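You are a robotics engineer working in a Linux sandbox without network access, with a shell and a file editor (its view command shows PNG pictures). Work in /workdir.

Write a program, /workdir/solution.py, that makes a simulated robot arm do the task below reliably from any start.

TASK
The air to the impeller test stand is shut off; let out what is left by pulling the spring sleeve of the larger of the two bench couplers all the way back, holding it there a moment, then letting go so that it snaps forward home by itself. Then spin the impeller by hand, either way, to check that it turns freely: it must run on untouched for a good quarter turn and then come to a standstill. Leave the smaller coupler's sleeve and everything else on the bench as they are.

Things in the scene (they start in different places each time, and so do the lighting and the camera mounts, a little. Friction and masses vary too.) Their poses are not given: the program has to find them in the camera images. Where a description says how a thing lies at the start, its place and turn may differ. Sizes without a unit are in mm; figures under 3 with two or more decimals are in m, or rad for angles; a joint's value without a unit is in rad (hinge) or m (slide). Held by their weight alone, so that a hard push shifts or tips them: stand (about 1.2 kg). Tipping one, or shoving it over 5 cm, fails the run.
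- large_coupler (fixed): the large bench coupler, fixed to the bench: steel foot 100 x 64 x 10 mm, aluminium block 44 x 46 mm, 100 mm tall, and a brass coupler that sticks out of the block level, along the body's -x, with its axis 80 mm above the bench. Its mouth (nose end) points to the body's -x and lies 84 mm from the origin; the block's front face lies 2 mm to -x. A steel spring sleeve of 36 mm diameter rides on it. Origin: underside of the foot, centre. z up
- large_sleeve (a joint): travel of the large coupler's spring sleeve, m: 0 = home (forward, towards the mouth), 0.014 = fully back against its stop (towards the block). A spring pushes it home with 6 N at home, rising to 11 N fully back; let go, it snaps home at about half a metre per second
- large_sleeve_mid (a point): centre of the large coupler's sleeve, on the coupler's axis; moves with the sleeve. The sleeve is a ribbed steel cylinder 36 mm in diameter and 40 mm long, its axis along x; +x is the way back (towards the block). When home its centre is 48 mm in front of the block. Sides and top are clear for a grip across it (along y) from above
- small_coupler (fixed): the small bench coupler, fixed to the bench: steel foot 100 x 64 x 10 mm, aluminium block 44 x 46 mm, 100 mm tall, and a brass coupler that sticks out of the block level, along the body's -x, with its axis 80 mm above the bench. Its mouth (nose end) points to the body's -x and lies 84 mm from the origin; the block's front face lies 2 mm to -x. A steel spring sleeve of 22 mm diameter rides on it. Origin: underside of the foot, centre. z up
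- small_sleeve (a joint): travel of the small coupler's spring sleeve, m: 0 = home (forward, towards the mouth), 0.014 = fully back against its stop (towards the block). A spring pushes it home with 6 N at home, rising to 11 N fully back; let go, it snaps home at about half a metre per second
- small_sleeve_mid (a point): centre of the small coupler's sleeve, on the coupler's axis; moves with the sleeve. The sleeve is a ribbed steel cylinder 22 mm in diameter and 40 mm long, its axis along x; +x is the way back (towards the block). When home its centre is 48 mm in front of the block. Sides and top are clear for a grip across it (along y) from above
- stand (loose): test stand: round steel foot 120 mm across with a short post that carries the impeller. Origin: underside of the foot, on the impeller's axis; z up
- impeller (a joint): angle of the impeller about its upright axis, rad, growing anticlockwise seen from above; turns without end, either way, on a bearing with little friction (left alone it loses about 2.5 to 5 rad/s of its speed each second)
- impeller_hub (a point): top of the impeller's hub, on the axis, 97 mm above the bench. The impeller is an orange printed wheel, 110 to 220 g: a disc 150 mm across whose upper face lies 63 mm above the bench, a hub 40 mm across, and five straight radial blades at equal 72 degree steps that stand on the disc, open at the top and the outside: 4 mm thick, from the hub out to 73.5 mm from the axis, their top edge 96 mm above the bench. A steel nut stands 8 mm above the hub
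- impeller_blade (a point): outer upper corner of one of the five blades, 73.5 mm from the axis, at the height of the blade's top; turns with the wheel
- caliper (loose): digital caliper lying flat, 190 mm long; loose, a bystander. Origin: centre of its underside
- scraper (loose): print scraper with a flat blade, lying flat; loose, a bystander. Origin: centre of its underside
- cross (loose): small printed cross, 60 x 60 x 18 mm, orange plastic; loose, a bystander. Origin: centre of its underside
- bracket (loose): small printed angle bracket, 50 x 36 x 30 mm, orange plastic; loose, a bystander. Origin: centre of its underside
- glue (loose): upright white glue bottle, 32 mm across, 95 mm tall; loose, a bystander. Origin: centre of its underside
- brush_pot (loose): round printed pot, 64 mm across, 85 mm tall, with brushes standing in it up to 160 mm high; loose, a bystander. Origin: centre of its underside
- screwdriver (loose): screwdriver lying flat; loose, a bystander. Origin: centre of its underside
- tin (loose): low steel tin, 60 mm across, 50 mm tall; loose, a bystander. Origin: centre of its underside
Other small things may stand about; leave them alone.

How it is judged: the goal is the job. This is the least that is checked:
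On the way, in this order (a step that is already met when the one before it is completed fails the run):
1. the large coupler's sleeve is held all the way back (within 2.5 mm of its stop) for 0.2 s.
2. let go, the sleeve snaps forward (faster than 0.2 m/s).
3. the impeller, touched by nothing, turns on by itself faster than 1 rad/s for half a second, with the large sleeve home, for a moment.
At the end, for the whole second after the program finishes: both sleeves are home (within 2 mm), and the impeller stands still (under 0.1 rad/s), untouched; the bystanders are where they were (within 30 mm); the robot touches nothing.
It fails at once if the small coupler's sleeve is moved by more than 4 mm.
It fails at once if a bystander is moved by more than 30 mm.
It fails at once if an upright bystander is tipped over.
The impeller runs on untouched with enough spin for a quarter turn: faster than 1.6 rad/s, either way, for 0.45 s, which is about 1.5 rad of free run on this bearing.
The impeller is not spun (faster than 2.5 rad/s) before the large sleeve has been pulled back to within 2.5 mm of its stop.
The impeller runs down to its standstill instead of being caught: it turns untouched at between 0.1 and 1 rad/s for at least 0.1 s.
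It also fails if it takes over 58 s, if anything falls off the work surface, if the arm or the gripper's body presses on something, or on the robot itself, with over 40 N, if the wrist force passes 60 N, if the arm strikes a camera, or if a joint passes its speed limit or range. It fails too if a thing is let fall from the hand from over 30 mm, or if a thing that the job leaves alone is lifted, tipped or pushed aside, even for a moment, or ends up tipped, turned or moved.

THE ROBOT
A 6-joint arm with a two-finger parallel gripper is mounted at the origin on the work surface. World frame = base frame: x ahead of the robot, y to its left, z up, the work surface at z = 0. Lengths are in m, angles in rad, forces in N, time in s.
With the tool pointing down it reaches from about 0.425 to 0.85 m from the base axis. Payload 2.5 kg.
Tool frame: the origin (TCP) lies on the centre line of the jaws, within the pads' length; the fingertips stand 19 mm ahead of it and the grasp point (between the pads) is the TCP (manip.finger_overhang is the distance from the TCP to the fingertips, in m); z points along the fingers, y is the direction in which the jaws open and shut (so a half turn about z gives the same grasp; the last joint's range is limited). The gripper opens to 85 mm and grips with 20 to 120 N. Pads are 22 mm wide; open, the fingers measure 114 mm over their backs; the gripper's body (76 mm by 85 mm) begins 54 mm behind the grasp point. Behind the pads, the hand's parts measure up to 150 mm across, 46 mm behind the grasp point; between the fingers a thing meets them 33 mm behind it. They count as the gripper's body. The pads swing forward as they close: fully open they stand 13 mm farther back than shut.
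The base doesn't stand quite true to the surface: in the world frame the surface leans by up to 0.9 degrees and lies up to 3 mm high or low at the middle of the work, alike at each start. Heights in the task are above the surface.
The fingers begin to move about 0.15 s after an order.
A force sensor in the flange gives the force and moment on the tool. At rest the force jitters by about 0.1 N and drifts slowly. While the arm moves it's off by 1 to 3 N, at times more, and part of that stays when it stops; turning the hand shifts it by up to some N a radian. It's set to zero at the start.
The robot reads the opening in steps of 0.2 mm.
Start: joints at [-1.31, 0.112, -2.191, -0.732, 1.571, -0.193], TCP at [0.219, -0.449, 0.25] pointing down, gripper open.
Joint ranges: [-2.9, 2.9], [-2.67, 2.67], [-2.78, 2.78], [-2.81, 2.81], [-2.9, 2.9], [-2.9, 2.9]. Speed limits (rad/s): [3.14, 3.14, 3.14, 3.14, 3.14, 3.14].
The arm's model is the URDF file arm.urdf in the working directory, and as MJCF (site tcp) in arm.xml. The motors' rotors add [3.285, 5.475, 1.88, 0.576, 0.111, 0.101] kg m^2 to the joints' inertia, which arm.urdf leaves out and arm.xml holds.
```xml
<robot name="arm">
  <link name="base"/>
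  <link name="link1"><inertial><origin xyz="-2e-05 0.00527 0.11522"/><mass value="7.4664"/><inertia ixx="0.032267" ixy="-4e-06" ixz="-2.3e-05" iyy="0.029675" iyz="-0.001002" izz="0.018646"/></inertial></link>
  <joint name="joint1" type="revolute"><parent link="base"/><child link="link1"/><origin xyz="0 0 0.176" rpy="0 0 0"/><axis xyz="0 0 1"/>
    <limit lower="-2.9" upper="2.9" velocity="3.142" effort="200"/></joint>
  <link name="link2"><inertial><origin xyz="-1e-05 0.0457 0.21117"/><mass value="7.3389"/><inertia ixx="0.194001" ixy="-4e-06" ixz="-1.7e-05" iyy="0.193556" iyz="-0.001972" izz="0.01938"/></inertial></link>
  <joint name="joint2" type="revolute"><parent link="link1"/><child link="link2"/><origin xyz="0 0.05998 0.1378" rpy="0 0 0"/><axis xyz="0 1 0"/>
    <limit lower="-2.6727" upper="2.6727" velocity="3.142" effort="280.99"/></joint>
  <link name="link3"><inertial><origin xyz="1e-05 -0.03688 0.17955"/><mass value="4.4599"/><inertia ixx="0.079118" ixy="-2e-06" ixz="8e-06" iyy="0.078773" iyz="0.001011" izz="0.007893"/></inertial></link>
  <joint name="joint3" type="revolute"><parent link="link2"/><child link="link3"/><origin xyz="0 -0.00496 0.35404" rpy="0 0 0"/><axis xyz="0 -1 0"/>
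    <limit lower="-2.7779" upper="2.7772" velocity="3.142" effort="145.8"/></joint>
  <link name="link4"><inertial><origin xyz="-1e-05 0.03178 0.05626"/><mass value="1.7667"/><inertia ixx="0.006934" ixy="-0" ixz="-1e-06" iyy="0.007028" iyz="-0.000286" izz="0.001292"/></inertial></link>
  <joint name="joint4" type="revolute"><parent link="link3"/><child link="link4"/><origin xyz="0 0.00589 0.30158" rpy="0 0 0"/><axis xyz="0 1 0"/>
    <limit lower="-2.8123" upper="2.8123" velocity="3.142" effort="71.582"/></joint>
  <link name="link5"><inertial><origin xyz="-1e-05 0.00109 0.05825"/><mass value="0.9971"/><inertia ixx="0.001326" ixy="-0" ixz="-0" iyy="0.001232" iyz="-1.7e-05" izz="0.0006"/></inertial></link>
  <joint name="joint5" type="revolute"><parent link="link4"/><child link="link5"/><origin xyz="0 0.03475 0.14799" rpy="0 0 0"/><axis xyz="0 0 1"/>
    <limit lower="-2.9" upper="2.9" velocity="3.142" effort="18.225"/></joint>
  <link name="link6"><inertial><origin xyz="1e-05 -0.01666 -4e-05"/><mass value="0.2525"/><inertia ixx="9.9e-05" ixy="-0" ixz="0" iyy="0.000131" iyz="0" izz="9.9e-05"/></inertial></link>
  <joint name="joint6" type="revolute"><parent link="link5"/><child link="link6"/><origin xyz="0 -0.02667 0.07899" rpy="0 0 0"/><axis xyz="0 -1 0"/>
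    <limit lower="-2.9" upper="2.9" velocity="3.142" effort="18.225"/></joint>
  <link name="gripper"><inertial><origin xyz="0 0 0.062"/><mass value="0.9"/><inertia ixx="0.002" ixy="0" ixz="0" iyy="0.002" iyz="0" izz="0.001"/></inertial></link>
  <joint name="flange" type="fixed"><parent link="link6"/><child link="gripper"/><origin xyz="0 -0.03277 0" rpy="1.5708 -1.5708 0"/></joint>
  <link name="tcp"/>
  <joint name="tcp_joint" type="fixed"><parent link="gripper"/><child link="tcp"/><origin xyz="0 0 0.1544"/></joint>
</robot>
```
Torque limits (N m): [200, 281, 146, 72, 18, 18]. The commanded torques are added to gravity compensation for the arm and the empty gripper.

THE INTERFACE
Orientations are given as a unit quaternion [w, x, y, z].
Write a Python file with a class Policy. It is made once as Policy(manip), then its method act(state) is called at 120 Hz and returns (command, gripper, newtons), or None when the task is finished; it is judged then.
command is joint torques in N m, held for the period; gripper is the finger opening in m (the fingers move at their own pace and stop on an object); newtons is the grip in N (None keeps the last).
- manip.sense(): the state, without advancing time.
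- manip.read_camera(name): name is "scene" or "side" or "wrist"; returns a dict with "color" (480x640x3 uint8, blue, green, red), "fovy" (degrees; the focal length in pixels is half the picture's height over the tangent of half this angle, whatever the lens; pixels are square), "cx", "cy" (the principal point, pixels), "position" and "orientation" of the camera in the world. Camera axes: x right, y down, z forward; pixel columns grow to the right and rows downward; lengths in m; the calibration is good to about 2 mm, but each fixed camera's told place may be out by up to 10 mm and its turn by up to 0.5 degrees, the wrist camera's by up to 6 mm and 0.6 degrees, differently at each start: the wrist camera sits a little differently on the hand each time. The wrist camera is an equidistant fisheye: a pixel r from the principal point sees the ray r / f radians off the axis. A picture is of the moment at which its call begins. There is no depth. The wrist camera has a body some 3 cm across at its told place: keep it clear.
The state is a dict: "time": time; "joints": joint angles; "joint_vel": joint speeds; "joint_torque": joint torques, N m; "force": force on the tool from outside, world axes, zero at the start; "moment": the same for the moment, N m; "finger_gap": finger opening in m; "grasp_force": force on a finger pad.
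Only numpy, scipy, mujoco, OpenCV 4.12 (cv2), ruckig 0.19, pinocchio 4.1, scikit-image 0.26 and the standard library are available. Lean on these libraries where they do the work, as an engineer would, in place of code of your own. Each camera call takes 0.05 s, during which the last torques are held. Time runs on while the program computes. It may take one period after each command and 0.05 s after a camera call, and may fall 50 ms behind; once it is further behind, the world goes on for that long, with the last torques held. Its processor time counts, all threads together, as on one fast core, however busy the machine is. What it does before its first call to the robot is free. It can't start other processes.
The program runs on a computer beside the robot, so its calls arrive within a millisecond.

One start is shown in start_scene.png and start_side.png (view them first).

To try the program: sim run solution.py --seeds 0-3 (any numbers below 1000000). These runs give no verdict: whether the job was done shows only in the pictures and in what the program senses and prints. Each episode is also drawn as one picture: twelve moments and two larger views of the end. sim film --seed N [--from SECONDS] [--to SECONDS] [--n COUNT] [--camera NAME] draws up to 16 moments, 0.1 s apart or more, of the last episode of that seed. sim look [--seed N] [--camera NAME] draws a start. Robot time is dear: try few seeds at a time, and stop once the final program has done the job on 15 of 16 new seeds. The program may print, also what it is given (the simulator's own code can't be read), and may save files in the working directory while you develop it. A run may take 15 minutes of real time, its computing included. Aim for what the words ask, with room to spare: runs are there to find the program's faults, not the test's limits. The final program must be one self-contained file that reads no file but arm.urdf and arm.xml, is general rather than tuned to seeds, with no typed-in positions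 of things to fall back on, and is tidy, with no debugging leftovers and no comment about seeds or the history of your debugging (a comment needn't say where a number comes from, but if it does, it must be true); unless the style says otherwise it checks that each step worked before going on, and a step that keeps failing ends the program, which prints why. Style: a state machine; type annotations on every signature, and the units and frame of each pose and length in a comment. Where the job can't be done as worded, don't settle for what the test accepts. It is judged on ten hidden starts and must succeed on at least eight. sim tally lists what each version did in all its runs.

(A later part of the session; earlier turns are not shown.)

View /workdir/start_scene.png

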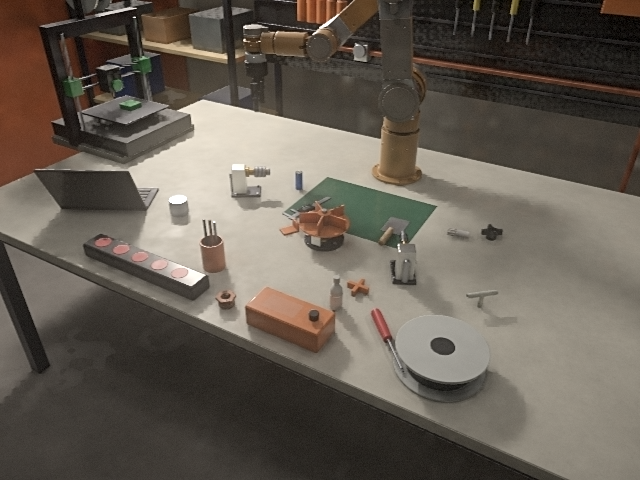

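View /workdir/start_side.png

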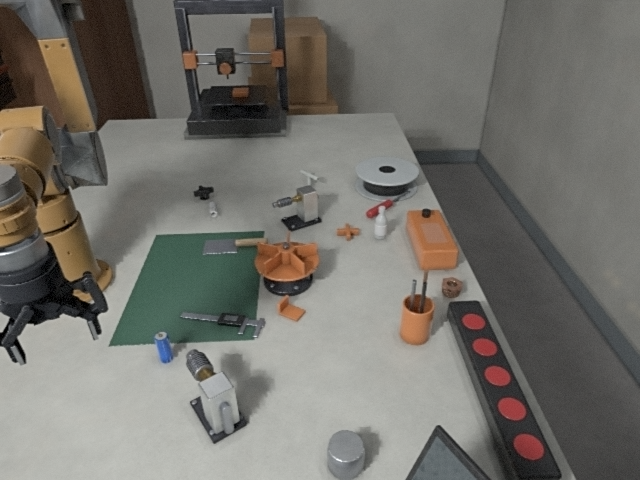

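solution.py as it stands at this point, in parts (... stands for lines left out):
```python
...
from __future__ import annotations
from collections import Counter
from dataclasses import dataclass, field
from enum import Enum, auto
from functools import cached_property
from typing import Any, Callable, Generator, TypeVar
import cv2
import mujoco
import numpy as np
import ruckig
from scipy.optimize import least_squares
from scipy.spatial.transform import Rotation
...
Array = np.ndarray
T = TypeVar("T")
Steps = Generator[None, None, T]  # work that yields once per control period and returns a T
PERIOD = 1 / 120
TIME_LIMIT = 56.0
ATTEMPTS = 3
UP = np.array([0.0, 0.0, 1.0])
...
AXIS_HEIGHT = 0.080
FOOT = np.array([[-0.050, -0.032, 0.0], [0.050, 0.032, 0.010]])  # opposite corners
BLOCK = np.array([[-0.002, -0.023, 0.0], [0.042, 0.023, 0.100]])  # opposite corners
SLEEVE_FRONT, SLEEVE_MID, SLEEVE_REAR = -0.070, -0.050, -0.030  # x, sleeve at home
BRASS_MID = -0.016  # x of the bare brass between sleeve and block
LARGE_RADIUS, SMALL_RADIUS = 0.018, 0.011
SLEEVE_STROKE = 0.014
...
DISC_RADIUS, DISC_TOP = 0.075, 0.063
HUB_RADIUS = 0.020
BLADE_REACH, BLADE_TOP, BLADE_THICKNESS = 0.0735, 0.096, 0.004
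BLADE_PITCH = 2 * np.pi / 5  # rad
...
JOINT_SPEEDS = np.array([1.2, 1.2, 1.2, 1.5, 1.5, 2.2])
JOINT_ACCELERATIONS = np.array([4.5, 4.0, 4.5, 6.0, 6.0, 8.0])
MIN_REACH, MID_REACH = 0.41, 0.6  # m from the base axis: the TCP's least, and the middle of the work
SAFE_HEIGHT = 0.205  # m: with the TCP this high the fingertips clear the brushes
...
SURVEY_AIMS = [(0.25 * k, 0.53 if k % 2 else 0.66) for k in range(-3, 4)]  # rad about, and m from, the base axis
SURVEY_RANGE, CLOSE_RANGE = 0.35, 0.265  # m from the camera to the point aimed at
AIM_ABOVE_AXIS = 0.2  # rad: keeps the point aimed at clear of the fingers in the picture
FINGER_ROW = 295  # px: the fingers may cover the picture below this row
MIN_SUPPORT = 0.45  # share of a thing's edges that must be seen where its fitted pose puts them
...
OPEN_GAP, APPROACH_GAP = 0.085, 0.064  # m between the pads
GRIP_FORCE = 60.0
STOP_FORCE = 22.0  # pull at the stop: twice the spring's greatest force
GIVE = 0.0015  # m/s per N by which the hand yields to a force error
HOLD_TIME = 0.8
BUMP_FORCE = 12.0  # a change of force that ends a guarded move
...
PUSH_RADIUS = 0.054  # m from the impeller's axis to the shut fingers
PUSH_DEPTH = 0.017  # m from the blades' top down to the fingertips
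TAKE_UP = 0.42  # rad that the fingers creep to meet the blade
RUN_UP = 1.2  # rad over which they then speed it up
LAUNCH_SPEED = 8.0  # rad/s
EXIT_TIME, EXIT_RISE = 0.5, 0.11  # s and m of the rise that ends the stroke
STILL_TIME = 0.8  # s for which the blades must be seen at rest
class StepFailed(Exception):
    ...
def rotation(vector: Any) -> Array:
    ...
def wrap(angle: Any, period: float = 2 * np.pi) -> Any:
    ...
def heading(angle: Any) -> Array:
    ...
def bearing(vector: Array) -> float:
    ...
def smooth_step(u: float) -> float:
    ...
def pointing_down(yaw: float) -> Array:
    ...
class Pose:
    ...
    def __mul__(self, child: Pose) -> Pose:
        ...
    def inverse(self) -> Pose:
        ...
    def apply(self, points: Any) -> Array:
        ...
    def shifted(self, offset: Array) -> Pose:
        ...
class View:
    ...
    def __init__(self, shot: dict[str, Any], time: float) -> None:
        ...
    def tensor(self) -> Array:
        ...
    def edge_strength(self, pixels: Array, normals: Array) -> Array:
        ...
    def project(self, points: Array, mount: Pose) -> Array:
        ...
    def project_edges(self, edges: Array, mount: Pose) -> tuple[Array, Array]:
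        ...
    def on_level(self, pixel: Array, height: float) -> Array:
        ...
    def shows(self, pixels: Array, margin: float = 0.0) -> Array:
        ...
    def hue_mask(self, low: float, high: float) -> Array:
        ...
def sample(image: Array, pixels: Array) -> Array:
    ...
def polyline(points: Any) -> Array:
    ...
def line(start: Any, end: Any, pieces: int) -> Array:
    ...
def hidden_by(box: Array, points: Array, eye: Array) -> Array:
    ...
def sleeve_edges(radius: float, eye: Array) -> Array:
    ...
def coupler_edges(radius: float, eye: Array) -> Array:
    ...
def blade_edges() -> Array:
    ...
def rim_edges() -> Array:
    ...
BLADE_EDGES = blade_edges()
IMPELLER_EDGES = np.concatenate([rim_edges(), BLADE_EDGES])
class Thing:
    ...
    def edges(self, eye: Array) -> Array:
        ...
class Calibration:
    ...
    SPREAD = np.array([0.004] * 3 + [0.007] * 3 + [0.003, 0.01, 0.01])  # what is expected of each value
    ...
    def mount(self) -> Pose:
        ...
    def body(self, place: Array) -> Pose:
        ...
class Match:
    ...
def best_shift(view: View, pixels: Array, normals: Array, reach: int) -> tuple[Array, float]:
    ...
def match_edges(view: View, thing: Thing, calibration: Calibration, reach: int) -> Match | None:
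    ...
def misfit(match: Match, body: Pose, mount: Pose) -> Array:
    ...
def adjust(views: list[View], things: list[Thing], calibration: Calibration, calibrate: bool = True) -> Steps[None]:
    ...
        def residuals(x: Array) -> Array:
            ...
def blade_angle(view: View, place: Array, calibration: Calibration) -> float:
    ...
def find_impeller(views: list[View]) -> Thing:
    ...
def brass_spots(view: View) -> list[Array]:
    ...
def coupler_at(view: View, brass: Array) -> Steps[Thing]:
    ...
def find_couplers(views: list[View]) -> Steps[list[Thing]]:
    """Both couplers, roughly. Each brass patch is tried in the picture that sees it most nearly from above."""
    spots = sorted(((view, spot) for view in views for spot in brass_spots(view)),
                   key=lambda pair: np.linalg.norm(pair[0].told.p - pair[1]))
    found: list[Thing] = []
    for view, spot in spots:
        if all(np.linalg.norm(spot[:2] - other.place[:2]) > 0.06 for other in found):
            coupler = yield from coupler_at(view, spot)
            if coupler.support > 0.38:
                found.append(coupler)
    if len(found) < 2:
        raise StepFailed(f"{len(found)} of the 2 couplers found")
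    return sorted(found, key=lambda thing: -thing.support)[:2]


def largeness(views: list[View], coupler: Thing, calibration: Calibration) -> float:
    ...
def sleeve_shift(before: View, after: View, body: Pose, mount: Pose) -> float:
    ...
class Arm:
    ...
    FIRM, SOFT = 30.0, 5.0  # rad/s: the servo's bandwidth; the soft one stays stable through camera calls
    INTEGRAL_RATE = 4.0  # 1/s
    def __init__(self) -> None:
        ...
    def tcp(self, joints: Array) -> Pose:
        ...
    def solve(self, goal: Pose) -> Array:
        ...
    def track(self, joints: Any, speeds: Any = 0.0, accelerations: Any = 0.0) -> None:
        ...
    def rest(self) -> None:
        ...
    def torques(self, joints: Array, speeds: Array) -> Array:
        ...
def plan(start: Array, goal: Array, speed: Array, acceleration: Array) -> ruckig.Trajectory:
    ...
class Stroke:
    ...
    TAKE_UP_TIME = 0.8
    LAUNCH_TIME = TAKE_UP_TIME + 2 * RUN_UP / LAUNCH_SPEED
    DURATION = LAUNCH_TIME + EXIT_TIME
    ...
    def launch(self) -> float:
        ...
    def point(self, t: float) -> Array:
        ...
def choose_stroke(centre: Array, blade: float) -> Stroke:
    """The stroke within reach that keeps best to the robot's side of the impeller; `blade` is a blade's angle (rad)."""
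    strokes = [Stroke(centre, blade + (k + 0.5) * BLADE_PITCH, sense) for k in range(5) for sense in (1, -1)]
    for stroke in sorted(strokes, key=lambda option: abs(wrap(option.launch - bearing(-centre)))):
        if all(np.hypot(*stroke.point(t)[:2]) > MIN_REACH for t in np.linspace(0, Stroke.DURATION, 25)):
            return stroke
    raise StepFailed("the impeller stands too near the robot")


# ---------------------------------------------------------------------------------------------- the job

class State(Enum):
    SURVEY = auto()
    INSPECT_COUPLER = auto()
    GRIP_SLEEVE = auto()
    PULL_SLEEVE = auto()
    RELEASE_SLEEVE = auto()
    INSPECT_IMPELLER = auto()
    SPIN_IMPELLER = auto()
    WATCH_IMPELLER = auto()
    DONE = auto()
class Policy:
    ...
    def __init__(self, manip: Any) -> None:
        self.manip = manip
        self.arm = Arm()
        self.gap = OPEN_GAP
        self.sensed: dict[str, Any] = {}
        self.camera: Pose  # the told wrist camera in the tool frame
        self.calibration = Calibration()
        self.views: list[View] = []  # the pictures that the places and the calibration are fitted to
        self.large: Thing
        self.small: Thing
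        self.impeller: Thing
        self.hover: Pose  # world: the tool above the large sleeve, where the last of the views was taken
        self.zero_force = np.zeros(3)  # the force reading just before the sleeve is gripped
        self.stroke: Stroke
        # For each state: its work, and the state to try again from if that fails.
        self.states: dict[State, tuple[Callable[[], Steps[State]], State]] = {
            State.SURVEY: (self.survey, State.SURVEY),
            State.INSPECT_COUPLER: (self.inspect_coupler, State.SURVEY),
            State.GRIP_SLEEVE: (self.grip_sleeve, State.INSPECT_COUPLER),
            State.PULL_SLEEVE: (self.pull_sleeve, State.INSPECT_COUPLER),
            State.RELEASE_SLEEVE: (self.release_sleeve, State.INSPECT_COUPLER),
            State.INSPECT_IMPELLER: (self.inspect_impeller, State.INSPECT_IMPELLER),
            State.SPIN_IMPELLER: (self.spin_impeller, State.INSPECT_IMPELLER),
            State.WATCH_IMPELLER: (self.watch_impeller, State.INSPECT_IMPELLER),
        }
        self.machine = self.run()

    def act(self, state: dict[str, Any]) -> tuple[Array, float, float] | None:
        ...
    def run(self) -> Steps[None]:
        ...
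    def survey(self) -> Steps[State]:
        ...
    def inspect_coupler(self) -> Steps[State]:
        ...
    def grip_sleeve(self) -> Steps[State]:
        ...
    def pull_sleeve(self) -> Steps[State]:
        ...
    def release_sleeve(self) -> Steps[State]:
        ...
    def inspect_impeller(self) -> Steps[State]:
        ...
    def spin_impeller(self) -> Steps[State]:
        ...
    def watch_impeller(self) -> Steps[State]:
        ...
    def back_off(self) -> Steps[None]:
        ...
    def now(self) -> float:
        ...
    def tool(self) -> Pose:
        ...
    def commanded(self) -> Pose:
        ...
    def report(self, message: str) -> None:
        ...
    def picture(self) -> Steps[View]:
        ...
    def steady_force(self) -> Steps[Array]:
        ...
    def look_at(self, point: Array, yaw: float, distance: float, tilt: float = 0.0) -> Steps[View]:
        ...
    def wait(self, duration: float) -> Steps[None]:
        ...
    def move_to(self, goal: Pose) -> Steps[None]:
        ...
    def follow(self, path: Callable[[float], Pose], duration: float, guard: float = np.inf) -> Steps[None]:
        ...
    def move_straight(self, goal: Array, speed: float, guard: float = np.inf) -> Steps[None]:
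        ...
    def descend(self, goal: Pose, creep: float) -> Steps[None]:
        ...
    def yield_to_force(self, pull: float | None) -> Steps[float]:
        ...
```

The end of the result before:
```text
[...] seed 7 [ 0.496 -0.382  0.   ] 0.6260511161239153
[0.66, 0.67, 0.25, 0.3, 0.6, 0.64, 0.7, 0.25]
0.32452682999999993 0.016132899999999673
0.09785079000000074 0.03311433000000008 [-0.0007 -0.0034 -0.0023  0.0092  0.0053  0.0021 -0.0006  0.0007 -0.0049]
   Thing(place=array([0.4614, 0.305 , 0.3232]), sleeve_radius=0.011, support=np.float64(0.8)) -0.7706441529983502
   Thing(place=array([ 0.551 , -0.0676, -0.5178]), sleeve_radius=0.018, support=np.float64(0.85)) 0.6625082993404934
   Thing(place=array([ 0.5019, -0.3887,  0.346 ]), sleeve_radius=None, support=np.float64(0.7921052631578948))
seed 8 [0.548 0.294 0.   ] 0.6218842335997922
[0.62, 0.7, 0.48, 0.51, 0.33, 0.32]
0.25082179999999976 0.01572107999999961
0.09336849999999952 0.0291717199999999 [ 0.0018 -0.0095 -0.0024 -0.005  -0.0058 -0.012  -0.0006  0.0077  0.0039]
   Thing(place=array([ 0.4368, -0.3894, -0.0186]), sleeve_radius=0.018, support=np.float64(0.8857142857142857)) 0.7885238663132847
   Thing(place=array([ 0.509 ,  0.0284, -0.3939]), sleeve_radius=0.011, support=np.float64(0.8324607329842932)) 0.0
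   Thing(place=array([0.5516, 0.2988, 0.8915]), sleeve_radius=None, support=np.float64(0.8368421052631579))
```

```bash
cd /workdir; sed -i 's/coupler.support > 0.38/coupler.support > 0.42/' solution.py
cat > dev/tail.py <<'EOF'


import pickle as _pk, time as _tm
_Base = Policy
class _Spy:
    def __init__(s, m, pol): s.m=m; s.pol=pol; s.finger_overhang=m.finger_overhang
    def read_camera(s, n):
        c=s.m.read_camera(n); d=dict(c); d['t']=s.pol.now; d['state']=s.pol.cur; s.pol.shots.append(d); return c
class Policy(_Base):
    def __init__(s, manip):
        s.shots=[]; s.log=[]; s.cur=''; s.notes=[]
        super().__init__(_Spy(manip,s))
        def wrapf(name,f):
            def g():
                s.cur=name; s.notes.append((name,s.now))
                r=yield from f()
                np.set_printoptions(precision=4,suppress=True,linewidth=200)
                if name in('SURVEY','INSPECT_COUPLER'):
                    print(name,round(s.now,1),'cal',s.calibration.values,'L',s.large.place,'sup',np.round([s.large.support,s.small.support,s.impeller.support],2),'size',round(largeness(s.views,s.large,s.calibration),2),round(largeness(s.views,s.small,s.calibration),2))
                if name=='GRIP_SLEEVE':
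                    b=s.calibration.body(s.large.place); print('grip gap',s.sensed['finger_gap'],'tcp in body',b.inverse().apply(s.tool.p))
                if name=='INSPECT_IMPELLER': print('imp',s.impeller.place,round(s.impeller.support,2),s.stroke.sense)
                return r
            return g
        s.states={k:(wrapf(k.name,f),r) for k,(f,r) in s.states.items()}
    def act(s, st):
        out=super().act(st)
        if out is None:
            f=f'dev/data/cap_{_tm.time_ns()}.pkl'; print(f)
            ex=dict(notes=s.notes,cal=s.calibration.values,**{k:getattr(s,k).place for k in('large','small','impeller') if hasattr(s,k)})
            _pk.dump((s.shots,s.log,ex),open(f,'wb'))
        else:
            s.log.append(np.r_[st['time'],st['joints'],s.arm.target[0],st['force'],st['finger_gap'],st['grasp_force'],out[0],st['joint_vel']])
        return out
EOF
cat > dev/go.sh <<'EOF'
cd /workdir; cat solution.py dev/tail.py ${2:+dev/$2} > dev/dbg.py; sim run dev/dbg.py --seeds $1 | tee /tmp/out.txt
python3 - <<'PY'
import re,os
for b in re.split(r'(?m)^(?=seed \d+:)',open('/tmp/out.txt').read()):
    m=re.match(r'seed (\d+):.*?(dev/data/cap_\d+.pkl)',b,re.S)
    if m: os.rename(m[2],f'dev/data/r{m[1]}.pkl')
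PY
EOF
bash dev/go.sh 1
```

```text
seed 1: ran (28.57 s, 0.15 s of it while the program computed)
  peaks (forces smoothed over 0.04 s; joint_speed as a share of its limit): {'wrist_N': 25.1, 'joint_speed': 0.7}
  printed:
    SURVEY 7.3 cal [ 0.0003 -0.0031 -0.0008  0.0009  0.0049 -0.0043 -0.0001  0.007  -0.0025] L [0.4727 0.3313 0.6985] sup [0.89 0.88 0.81] size 0.6 -0.59
    INSPECT_COUPLER 11.8 cal [ 0.0039 -0.0025 -0.0006  0.0035  0.0032  0.0019 -0.0004  0.0067 -0.0024] L [0.4751 0.3286 0.6944] sup [0.85 0.89 0.81] size 0.6 -0.59
    grip gap 0.034547 tcp in body [-0.0499 -0.0003  0.0804]
     17.2 s  sleeve held at its stop: 14.2 mm back, 23.6 N
     19.2 s  sleeve seen home, within 0.0 mm
    imp [ 0.504  -0.2129  0.2902] 0.88 1
     27.2 s  impeller ran on for 5.4 rad after the hand was clear, and stands still
     27.2 s  done
    dev/data/cap_1799219193518178584.pkl
seed 1 drawn, picture: /workdir/pics/film_11_1.png
1 run
```

View /workdir/pics/film_11_1.png

```bash
cd /workdir; cat > dev/an.py <<'EOF'
import sys,pickle; sys.path[:0]=['/workdir','/workdir/dev']
from solution import *
np.set_printoptions(precision=2,suppress=True,linewidth=200)
shots,log,ex=pickle.load(open(f'dev/data/r{sys.argv[1]}.pkl','rb')); l=np.array(log); a=Arm(); N=dict(ex['notes']); print(ex['notes'])
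cal=Calibration(ex['cal']); b=cal.body(ex['large'])
t=l[:,0]
def row(r): print(f"{r[0]:.3f}",(b.inverse().apply(a.tcp(r[1:7]).p))*1e3,'F',b.R.T@r[13:16],f"gap {r[16]*1e3:.1f} gf {r[17]:.1f}")
for r in l[(t>N['PULL_SLEEVE']-1.1)&(t<N['RELEASE_SLEEVE'])][::10]: row(r)
print()
for r in l[(t>N['RELEASE_SLEEVE']+0.1)&(t<N['RELEASE_SLEEVE']+0.42)]: row(r)
c=cal.body(ex['impeller']).p
print('stroke')
for r in l[(t>N['WATCH_IMPELLER']-1.65)&(t<N['WATCH_IMPELLER']+0.2)][::4]:
    p=a.tcp(r[1:7]).p-c; e=a.tcp(r[7:13]).p-c-p
    print(f"{r[0]:.3f} r {np.hypot(*p[:2])*1e3:.1f} th {bearing(p):.2f} z {p[2]*1e3:.1f}",'err',e*1e3,'F',r[13:16])
w=[s for s in shots if s['state']=='WATCH_IMPELLER']
an=np.unwrap([blade_angle(View(s,0),ex['impeller'],cal) for s in w],period=BLADE_PITCH); tt=np.array([s['t'] for s in w])
print(tt-N['WATCH_IMPELLER']); print(np.diff(an)/np.diff(tt))
im=[s['color'] for s in shots if s['state']!='WATCH_IMPELLER'][1:]+[w[0]['color'],w[1]['color'],w[10]['color'],w[-1]['color']]
while len(im)%4: im.append(0*im[0])
cv2.imwrite('/tmp/v.png',cv2.resize(np.vstack([np.hstack(im[i:i+4]) for i in range(0,len(im),4)]),None,fx=.75,fy=.75,interpolation=cv2.INTER_AREA))
EOF
python3 dev/an.py 1
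```

View /tmp/v.png

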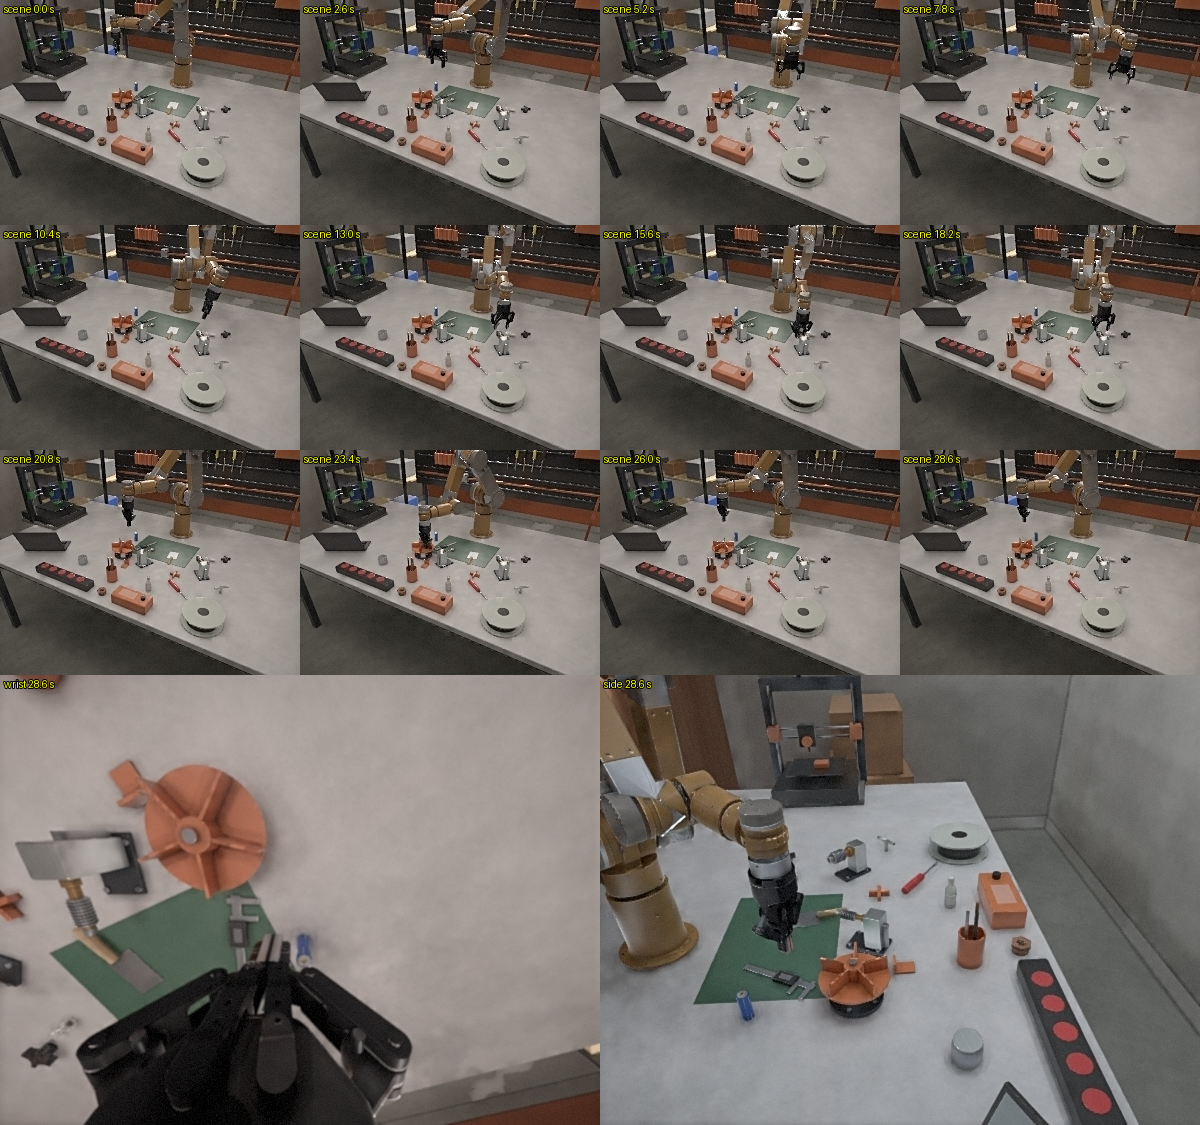

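```text
[('SURVEY', 0.0083), ('INSPECT_COUPLER', 7.3), ('GRIP_SLEEVE', 11.85), ('PULL_SLEEVE', 15.425), ('RELEASE_SLEEVE', 17.1917), ('INSPECT_IMPELLER', 19.2417), ('SPIN_IMPELLER', 20.775), ('WATCH_IMPELLER', 24.7667)]
14.333 [-49.91   0.05  80.42] F [5.04 5.78 1.19] gap 64.1 gf 0.0
14.417 [-50.41   0.1   79.67] F [ 4.53  6.14 -0.82] gap 64.1 gf 0.0
14.500 [-49.9    0.01  80.12] F [ 5.47  6.5  -0.01] gap 64.1 gf 0.0
14.583 [-50.14   0.08  79.87] F [ 5.01  6.35 -0.33] gap 64.1 gf 0.0
14.667 [-49.94  -0.01  80.06] F [5.47 5.95 0.16] gap 64.1 gf 0.0
14.750 [-49.97   0.02  80.01] F [ 5.28  5.8  -0.08] gap 54.6 gf 0.0
14.833 [-49.91  -0.01  80.06] F [5.38 6.06 0.09] gap 42.1 gf 0.0
14.917 [-49.93  -0.31  80.41] F [ 4.61  5.49 -0.64] gap 34.5 gf 64.6
15.000 [-49.93  -0.32  80.4 ] F [3.53 5.62 0.19] gap 34.5 gf 64.6
15.083 [-49.93  -0.32  80.39] F [3.5  5.97 0.12] gap 34.5 gf 64.7
15.167 [-49.93  -0.31  80.4 ] F [ 3.87  6.42 -0.65] gap 34.5 gf 64.6
15.250 [-49.92  -0.32  80.41] F [ 3.38  6.63 -0.63] gap 34.5 gf 64.6
15.333 [-49.91  -0.32  80.42] F [ 3.11  6.55 -0.81] gap 34.5 gf 64.6
15.417 [-49.92  -0.32  80.41] F [ 3.06  6.39 -0.7 ] gap 34.5 gf 64.6
15.500 [-48.86  -0.34  80.39] F [-1.53  8.27  0.82] gap 34.5 gf 64.8
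15.583 [-47.38  -0.32  80.41] F [-3.24  7.1  -1.7 ] gap 34.5 gf 64.6
15.667 [-45.48  -0.32  80.39] F [-3.39  6.97 -0.79] gap 34.5 gf 64.7
15.750 [-43.67  -0.3   80.39] F [-3.62  7.01 -0.28] gap 34.5 gf 64.7
15.833 [-41.95  -0.29  80.41] F [-4.38  5.99  0.42] gap 34.5 gf 64.8
15.917 [-40.49  -0.3   80.41] F [-4.66  6.07  0.44] gap 34.5 gf 64.8
16.000 [-39.08  -0.29  80.4 ] F [-5.81  5.41  0.42] gap 34.5 gf 64.8
16.083 [-37.77  -0.3   80.42] F [-6.35  5.51  0.29] gap 34.5 gf 64.8
16.167 [-36.5   -0.3   80.41] F [-6.17  6.36  0.46] gap 34.5 gf 64.8
16.250 [-35.84  -0.29  80.39] F [-10.47   6.03   2.17] gap 34.5 gf 65.0
16.333 [-35.81  -0.28  80.4 ] F [-13.35   6.28   1.85] gap 34.5 gf 64.8
16.417 [-35.77  -0.28  80.38] F [-17.37   6.91   3.15] gap 34.5 gf 65.0
16.500 [-35.79  -0.28  80.41] F [-16.82   6.51  -0.51] gap 34.5 gf 64.7
16.583 [-35.77  -0.28  80.42] F [-17.49   6.42  -0.84] gap 34.5 gf 64.6
16.667 [-35.78  -0.28  80.41] F [-17.82   6.53  -0.59] gap 34.5 gf 64.6
16.750 [-35.78  -0.28  80.41] F [-17.9    6.17  -0.63] gap 34.5 gf 64.6
16.833 [-35.77  -0.27  80.43] F [-18.37   5.72  -2.31] gap 34.5 gf 64.6
16.917 [-35.76  -0.28  80.46] F [-19.46   5.63  -4.33] gap 34.5 gf 64.3
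17.000 [-35.75  -0.27  80.44] F [-20.4    5.75  -2.86] gap 34.5 gf 64.3
17.083 [-35.77  -0.28  80.43] F [-19.71   5.77  -1.91] gap 34.5 gf 64.4
17.167 [-35.78  -0.28  80.43] F [-18.1    5.75  -1.97] gap 34.5 gf 64.5

17.300 [-35.77  -0.28  80.4 ] F [-19.01   6.89   1.26] gap 34.5 gf 64.8
17.308 [-35.76  -0.28  80.41] F [-18.79   6.57   1.27] gap 34.5 gf 64.9
17.317 [-35.77  -0.28  80.4 ] F [-18.88   6.55   1.7 ] gap 34.5 gf 64.9
17.325 [-35.77  -0.28  80.4 ] F [-19.07   6.73   1.62] gap 34.5 gf 64.9
17.333 [-35.78  -0.29  80.4 ] F [-19.26   6.83   1.72] gap 34.5 gf 64.9
17.342 [-35.76  -0.29  80.4 ] F [-19.21   6.57   1.7 ] gap 34.5 gf 64.9
17.350 [-35.81  -0.27  80.34] F [-14.4    5.26  -5.97] gap 35.1 gf 39.8
17.358 [-35.8   -0.22  80.25] F [ -7.07   2.37 -10.01] gap 35.9 gf 6.3
17.367 [-35.3    0.13  80.45] F [ 0.    4.54 -5.75] gap 37.1 gf 0.0
17.375 [-34.44   0.48  80.96] F [ 2.71  7.62 -3.39] gap 38.0 gf 0.0
17.383 [-33.57   0.56  81.58] F [ 4.57  6.78 -2.9 ] gap 39.2 gf 0.0
17.392 [-32.71   0.58  82.31] F [ 5.51  5.16 -1.37] gap 40.5 gf 0.0
17.400 [-31.95   0.6   83.04] F [6.29 5.26 0.44] gap 41.7 gf 0.0
17.408 [-31.36   0.6   83.72] F [6.34 5.77 1.84] gap 42.8 gf 0.0
17.417 [-30.97   0.64  84.23] F [6.79 5.82 2.86] gap 44.0 gf 0.0
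17.425 [-30.76   0.65  84.57] F [6.53 5.64 3.32] gap 45.4 gf 0.0
17.433 [-30.74   0.71  84.67] F [6.61 5.73 4.03] gap 46.5 gf 0.0
17.442 [-30.89   0.77  84.56] F [6.49 5.69 3.75] gap 47.7 gf 0.0
17.450 [-31.2    0.85  84.22] F [6.56 6.07 3.57] gap 49.0 gf 0.0
17.458 [-31.62   0.94  83.75] F [6.36 5.48 2.9 ] gap 50.2 gf 0.0
17.467 [-32.11   1.07  83.17] F [6.28 5.36 1.42] gap 51.5 gf 0.0
17.475 [-32.63   1.16  82.57] F [5.61 5.51 0.25] gap 52.7 gf 0.0
17.483 [-33.15   1.28  81.97] F [ 5.43  5.67 -1.15] gap 53.8 gf 0.0
17.492 [-33.62   1.38  81.45] F [ 4.53  5.49 -1.64] gap 55.2 gf 0.0
17.500 [-34.01   1.46  81.04] F [ 4.31  5.83 -2.64] gap 56.4 gf 0.0
17.508 [-34.29   1.51  80.75] F [ 3.77  5.7  -3.13] gap 57.5 gf 0.0
17.517 [-34.43   1.53  80.62] F [ 3.9   5.64 -2.62] gap 58.9 gf 0.0
17.525 [-34.41   1.51  80.68] F [ 3.82  5.59 -2.01] gap 60.0 gf 0.0
17.533 [-34.29   1.49  80.83] F [ 4.48  5.76 -1.76] gap 61.2 gf 0.0
17.542 [-34.07   1.44  81.08] F [ 4.65  6.32 -0.69] gap 62.3 gf 0.0
17.550 [-33.78   1.37  81.4 ] F [ 5.21  6.14 -0.67] gap 63.1 gf 0.0
17.558 [-33.47   1.3   81.72] F [5.56 6.29 0.19] gap 63.5 gf 0.0
17.567 [-33.2    1.24  82.01] F [5.7  6.07 1.02] gap 63.7 gf 0.0
17.575 [-32.99   1.2   82.23] F [6.04 6.04 1.18] gap 63.9 gf 0.0
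17.583 [-32.88   1.15  82.37] F [6.64 5.62 1.51] gap 63.9 gf 0.0
17.592 [-32.83   1.13  82.43] F [6.7  5.73 1.6 ] gap 63.9 gf 0.0
17.600 [-32.91   1.15  82.37] F [6.42 5.65 1.72] gap 63.9 gf 0.0
17.608 [-33.06   1.15  82.26] F [5.76 6.28 1.22] gap 64.1 gf 0.0
stroke
23.125 r 53.5 th 0.91 z 98.2 err [-0.21 -0.06 -0.2 ] F [ 1.61  3.2  -0.02]
23.158 r 53.3 th 0.92 z 97.7 err [ 0.21 -0.16  0.35] F [ 1.78  3.06 -0.35]
23.192 r 53.3 th 0.92 z 97.7 err [ 0.15 -0.11  0.25] F [ 1.95  3.48 -0.11]
23.225 r 53.4 th 0.91 z 98.1 err [-0.2   0.11 -0.11] F [2.99 3.01 0.48]
23.258 r 53.3 th 0.92 z 98.1 err [-0.25  0.21 -0.1 ] F [2.89 3.03 0.62]
23.292 r 53.2 th 0.93 z 97.7 err [0.04 0.15 0.34] F [2.52 2.91 0.86]
23.325 r 53.1 th 0.95 z 97.2 err [0.29 0.02 0.84] F [ 1.5   2.9  -0.39]
23.358 r 53.2 th 0.96 z 97.1 err [ 0.28 -0.04  0.85] F [ 1.79  3.07 -0.03]
23.392 r 53.3 th 0.98 z 97.5 err [0.02 0.05 0.48] F [2.26 2.85 0.18]
23.425 r 53.3 th 1.00 z 97.8 err [-0.14  0.14  0.21] F [2.82 3.28 0.42]
23.458 r 53.3 th 1.03 z 97.7 err [-0.04  0.1   0.28] F [2.24 3.22 0.39]
23.492 r 53.2 th 1.06 z 97.5 err [ 0.14 -0.01  0.47] F [ 2.19  2.45 -0.39]
23.525 r 53.3 th 1.10 z 97.6 err [ 0.15 -0.07  0.44] F [ 2.32  3.37 -0.49]
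23.558 r 53.3 th 1.13 z 97.8 err [0.03 0.02 0.24] F [ 1.95  3.47 -0.15]
23.592 r 53.4 th 1.16 z 97.9 err [-0.11 -0.01  0.08] F [2.12 3.15 0.64]
23.625 r 53.5 th 1.19 z 97.9 err [-0.09 -0.19  0.12] F [2.13 2.46 0.34]
23.658 r 53.7 th 1.22 z 97.8 err [-0.06 -0.45  0.23] F [ 1.81  2.71 -0.08]
23.692 r 53.9 th 1.25 z 97.8 err [-0.12 -0.6   0.2 ] F [ 2.66  3.45 -0.43]
23.725 r 53.9 th 1.27 z 97.9 err [-0.18 -0.52  0.08] F [ 1.48  3.1  -0.28]
23.758 r 53.7 th 1.29 z 98.0 err [-0.22 -0.35 -0.01] F [2.37 2.91 0.32]
23.792 r 53.6 th 1.31 z 98.0 err [-0.14 -0.3   0.03] F [2.22 2.72 0.33]
23.825 r 53.7 th 1.33 z 97.9 err [-0.07 -0.34  0.11] F [2.99 2.53 0.04]
23.858 r 53.6 th 1.33 z 97.9 err [-0.06 -0.33  0.1 ] F [2.03 3.1  0.12]
23.892 r 53.5 th 1.34 z 98.0 err [-0.09 -0.22  0.02] F [2.52 2.88 0.11]
23.925 r 53.5 th 1.34 z 98.0 err [-0.12 -0.13 -0.03] F [2.4  2.89 0.04]
23.958 r 53.5 th 1.34 z 98.0 err [-0.09 -0.13 -0.01] F [ 2.78  2.93 -0.29]
23.992 r 53.5 th 1.34 z 98.0 err [-0.13 -0.13  0.02] F [ 3.18  3.35 -0.33]
24.025 r 53.4 th 1.36 z 98.1 err [-0.35 -0.04 -0.09] F [ 4.34  3.17 -0.32]
24.058 r 53.4 th 1.40 z 98.2 err [-0.45 -0.02 -0.22] F [ 4.5   2.85 -0.61]
24.092 r 53.5 th 1.49 z 98.3 err [-0.46 -0.12 -0.27] F [5.17 3.31 0.65]
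24.125 r 53.8 th 1.63 z 98.2 err [-0.25 -0.43 -0.15] F [5.47 3.61 0.47]
24.158 r 54.2 th 1.81 z 97.9 err [ 0.13 -0.78  0.1 ] F [3.51 6.1  1.05]
24.192 r 54.6 th 2.04 z 97.6 err [ 0.53 -0.9   0.38] F [2.79 6.72 1.27]
24.225 r 54.6 th 2.29 z 97.5 err [ 0.9  -0.5   0.51] F [-0.46  7.64  0.46]
24.258 r 54.5 th 2.56 z 97.6 err [0.91 0.17 0.43] F [0.91 7.43 1.43]
24.292 r 55.2 th 2.84 z 98.2 err [-0.19  1.67  0.09] F [5.3  1.48 0.09]
24.325 r 61.0 th 3.06 z 99.8 err [-0.05  1.59  0.3 ] F [ 3.23 -0.63 -2.41]
24.358 r 69.1 th -3.07 z 103.8 err [0.53 0.16 0.57] F [ 0.5   2.89 -4.93]
24.392 r 76.9 th -2.95 z 111.6 err [-0.03 -0.11 -0.16] F [ 0.6   2.44 -4.55]
24.425 r 85.0 th -2.84 z 122.6 err [-0.79  0.94 -1.55] F [ 2.68  0.59 -2.14]
24.458 r 93.2 th -2.77 z 135.1 err [-0.97  1.35 -2.21] F [2.48 0.31 0.5 ]
24.492 r 100.6 th -2.73 z 147.8 err [-0.48  0.56 -1.64] F [ 2.86  2.72 -0.92]
24.525 r 106.9 th -2.70 z 160.8 err [-0.1  -0.08 -0.95] F [ 2.11  2.83 -2.01]
24.558 r 111.9 th -2.67 z 174.0 err [-0.14  0.15 -0.97] F [-0.16  2.64  0.83]
24.592 r 115.7 th -2.65 z 186.1 err [-0.32  0.56 -1.19] F [0.59 1.14 2.43]
24.625 r 118.4 th -2.64 z 195.5 err [-0.25  0.53 -0.92] F [1.14 2.48 1.93]
24.658 r 120.2 th -2.64 z 201.8 err [ 0.12  0.15 -0.12] F [1.1  3.37 1.93]
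24.692 r 121.3 th -2.64 z 205.2 err [ 0.54 -0.15  0.68] F [1.53 3.49 1.73]
24.725 r 121.7 th -2.64 z 206.6 err [ 0.74 -0.27  1.1 ] F [1.91 3.33 1.77]
24.758 r 121.9 th -2.64 z 206.5 err [ 0.89 -0.38  1.45] F [2.34 3.51 0.19]
24.792 r 122.0 th -2.64 z 206.2 err [ 1.14 -0.5   1.77] F [ 1.65  3.54 -1.39]
24.825 r 121.9 th -2.64 z 207.0 err [ 0.86 -0.21  0.96] F [ 1.59  3.81 -0.82]
[0.06 0.12 0.18 0.23 0.29 0.35 0.41 0.47 0.52 0.58 0.64 0.7  0.76 0.82 0.88 0.93 0.99 1.05 1.11 1.17 1.23 1.28 1.34 1.4  1.46 1.52 1.57 1.63 1.69 1.75 1.81 1.87 1.93 1.98 2.04 2.1  2.16 2.22 2.27
 2.33 2.39 2.45]
[6.59 6.28 5.99 5.99 5.38 5.09 5.09 4.78 4.19 4.49 3.89 3.59 3.59 3.29 2.99 2.69 2.69 2.39 2.1  2.09 1.5  1.8  1.2  1.2  0.9  0.9  0.6  0.6  0.   0.3  0.   0.   0.   0.   0.   0.   0.   0.   0.
 0.   0.  ]
```

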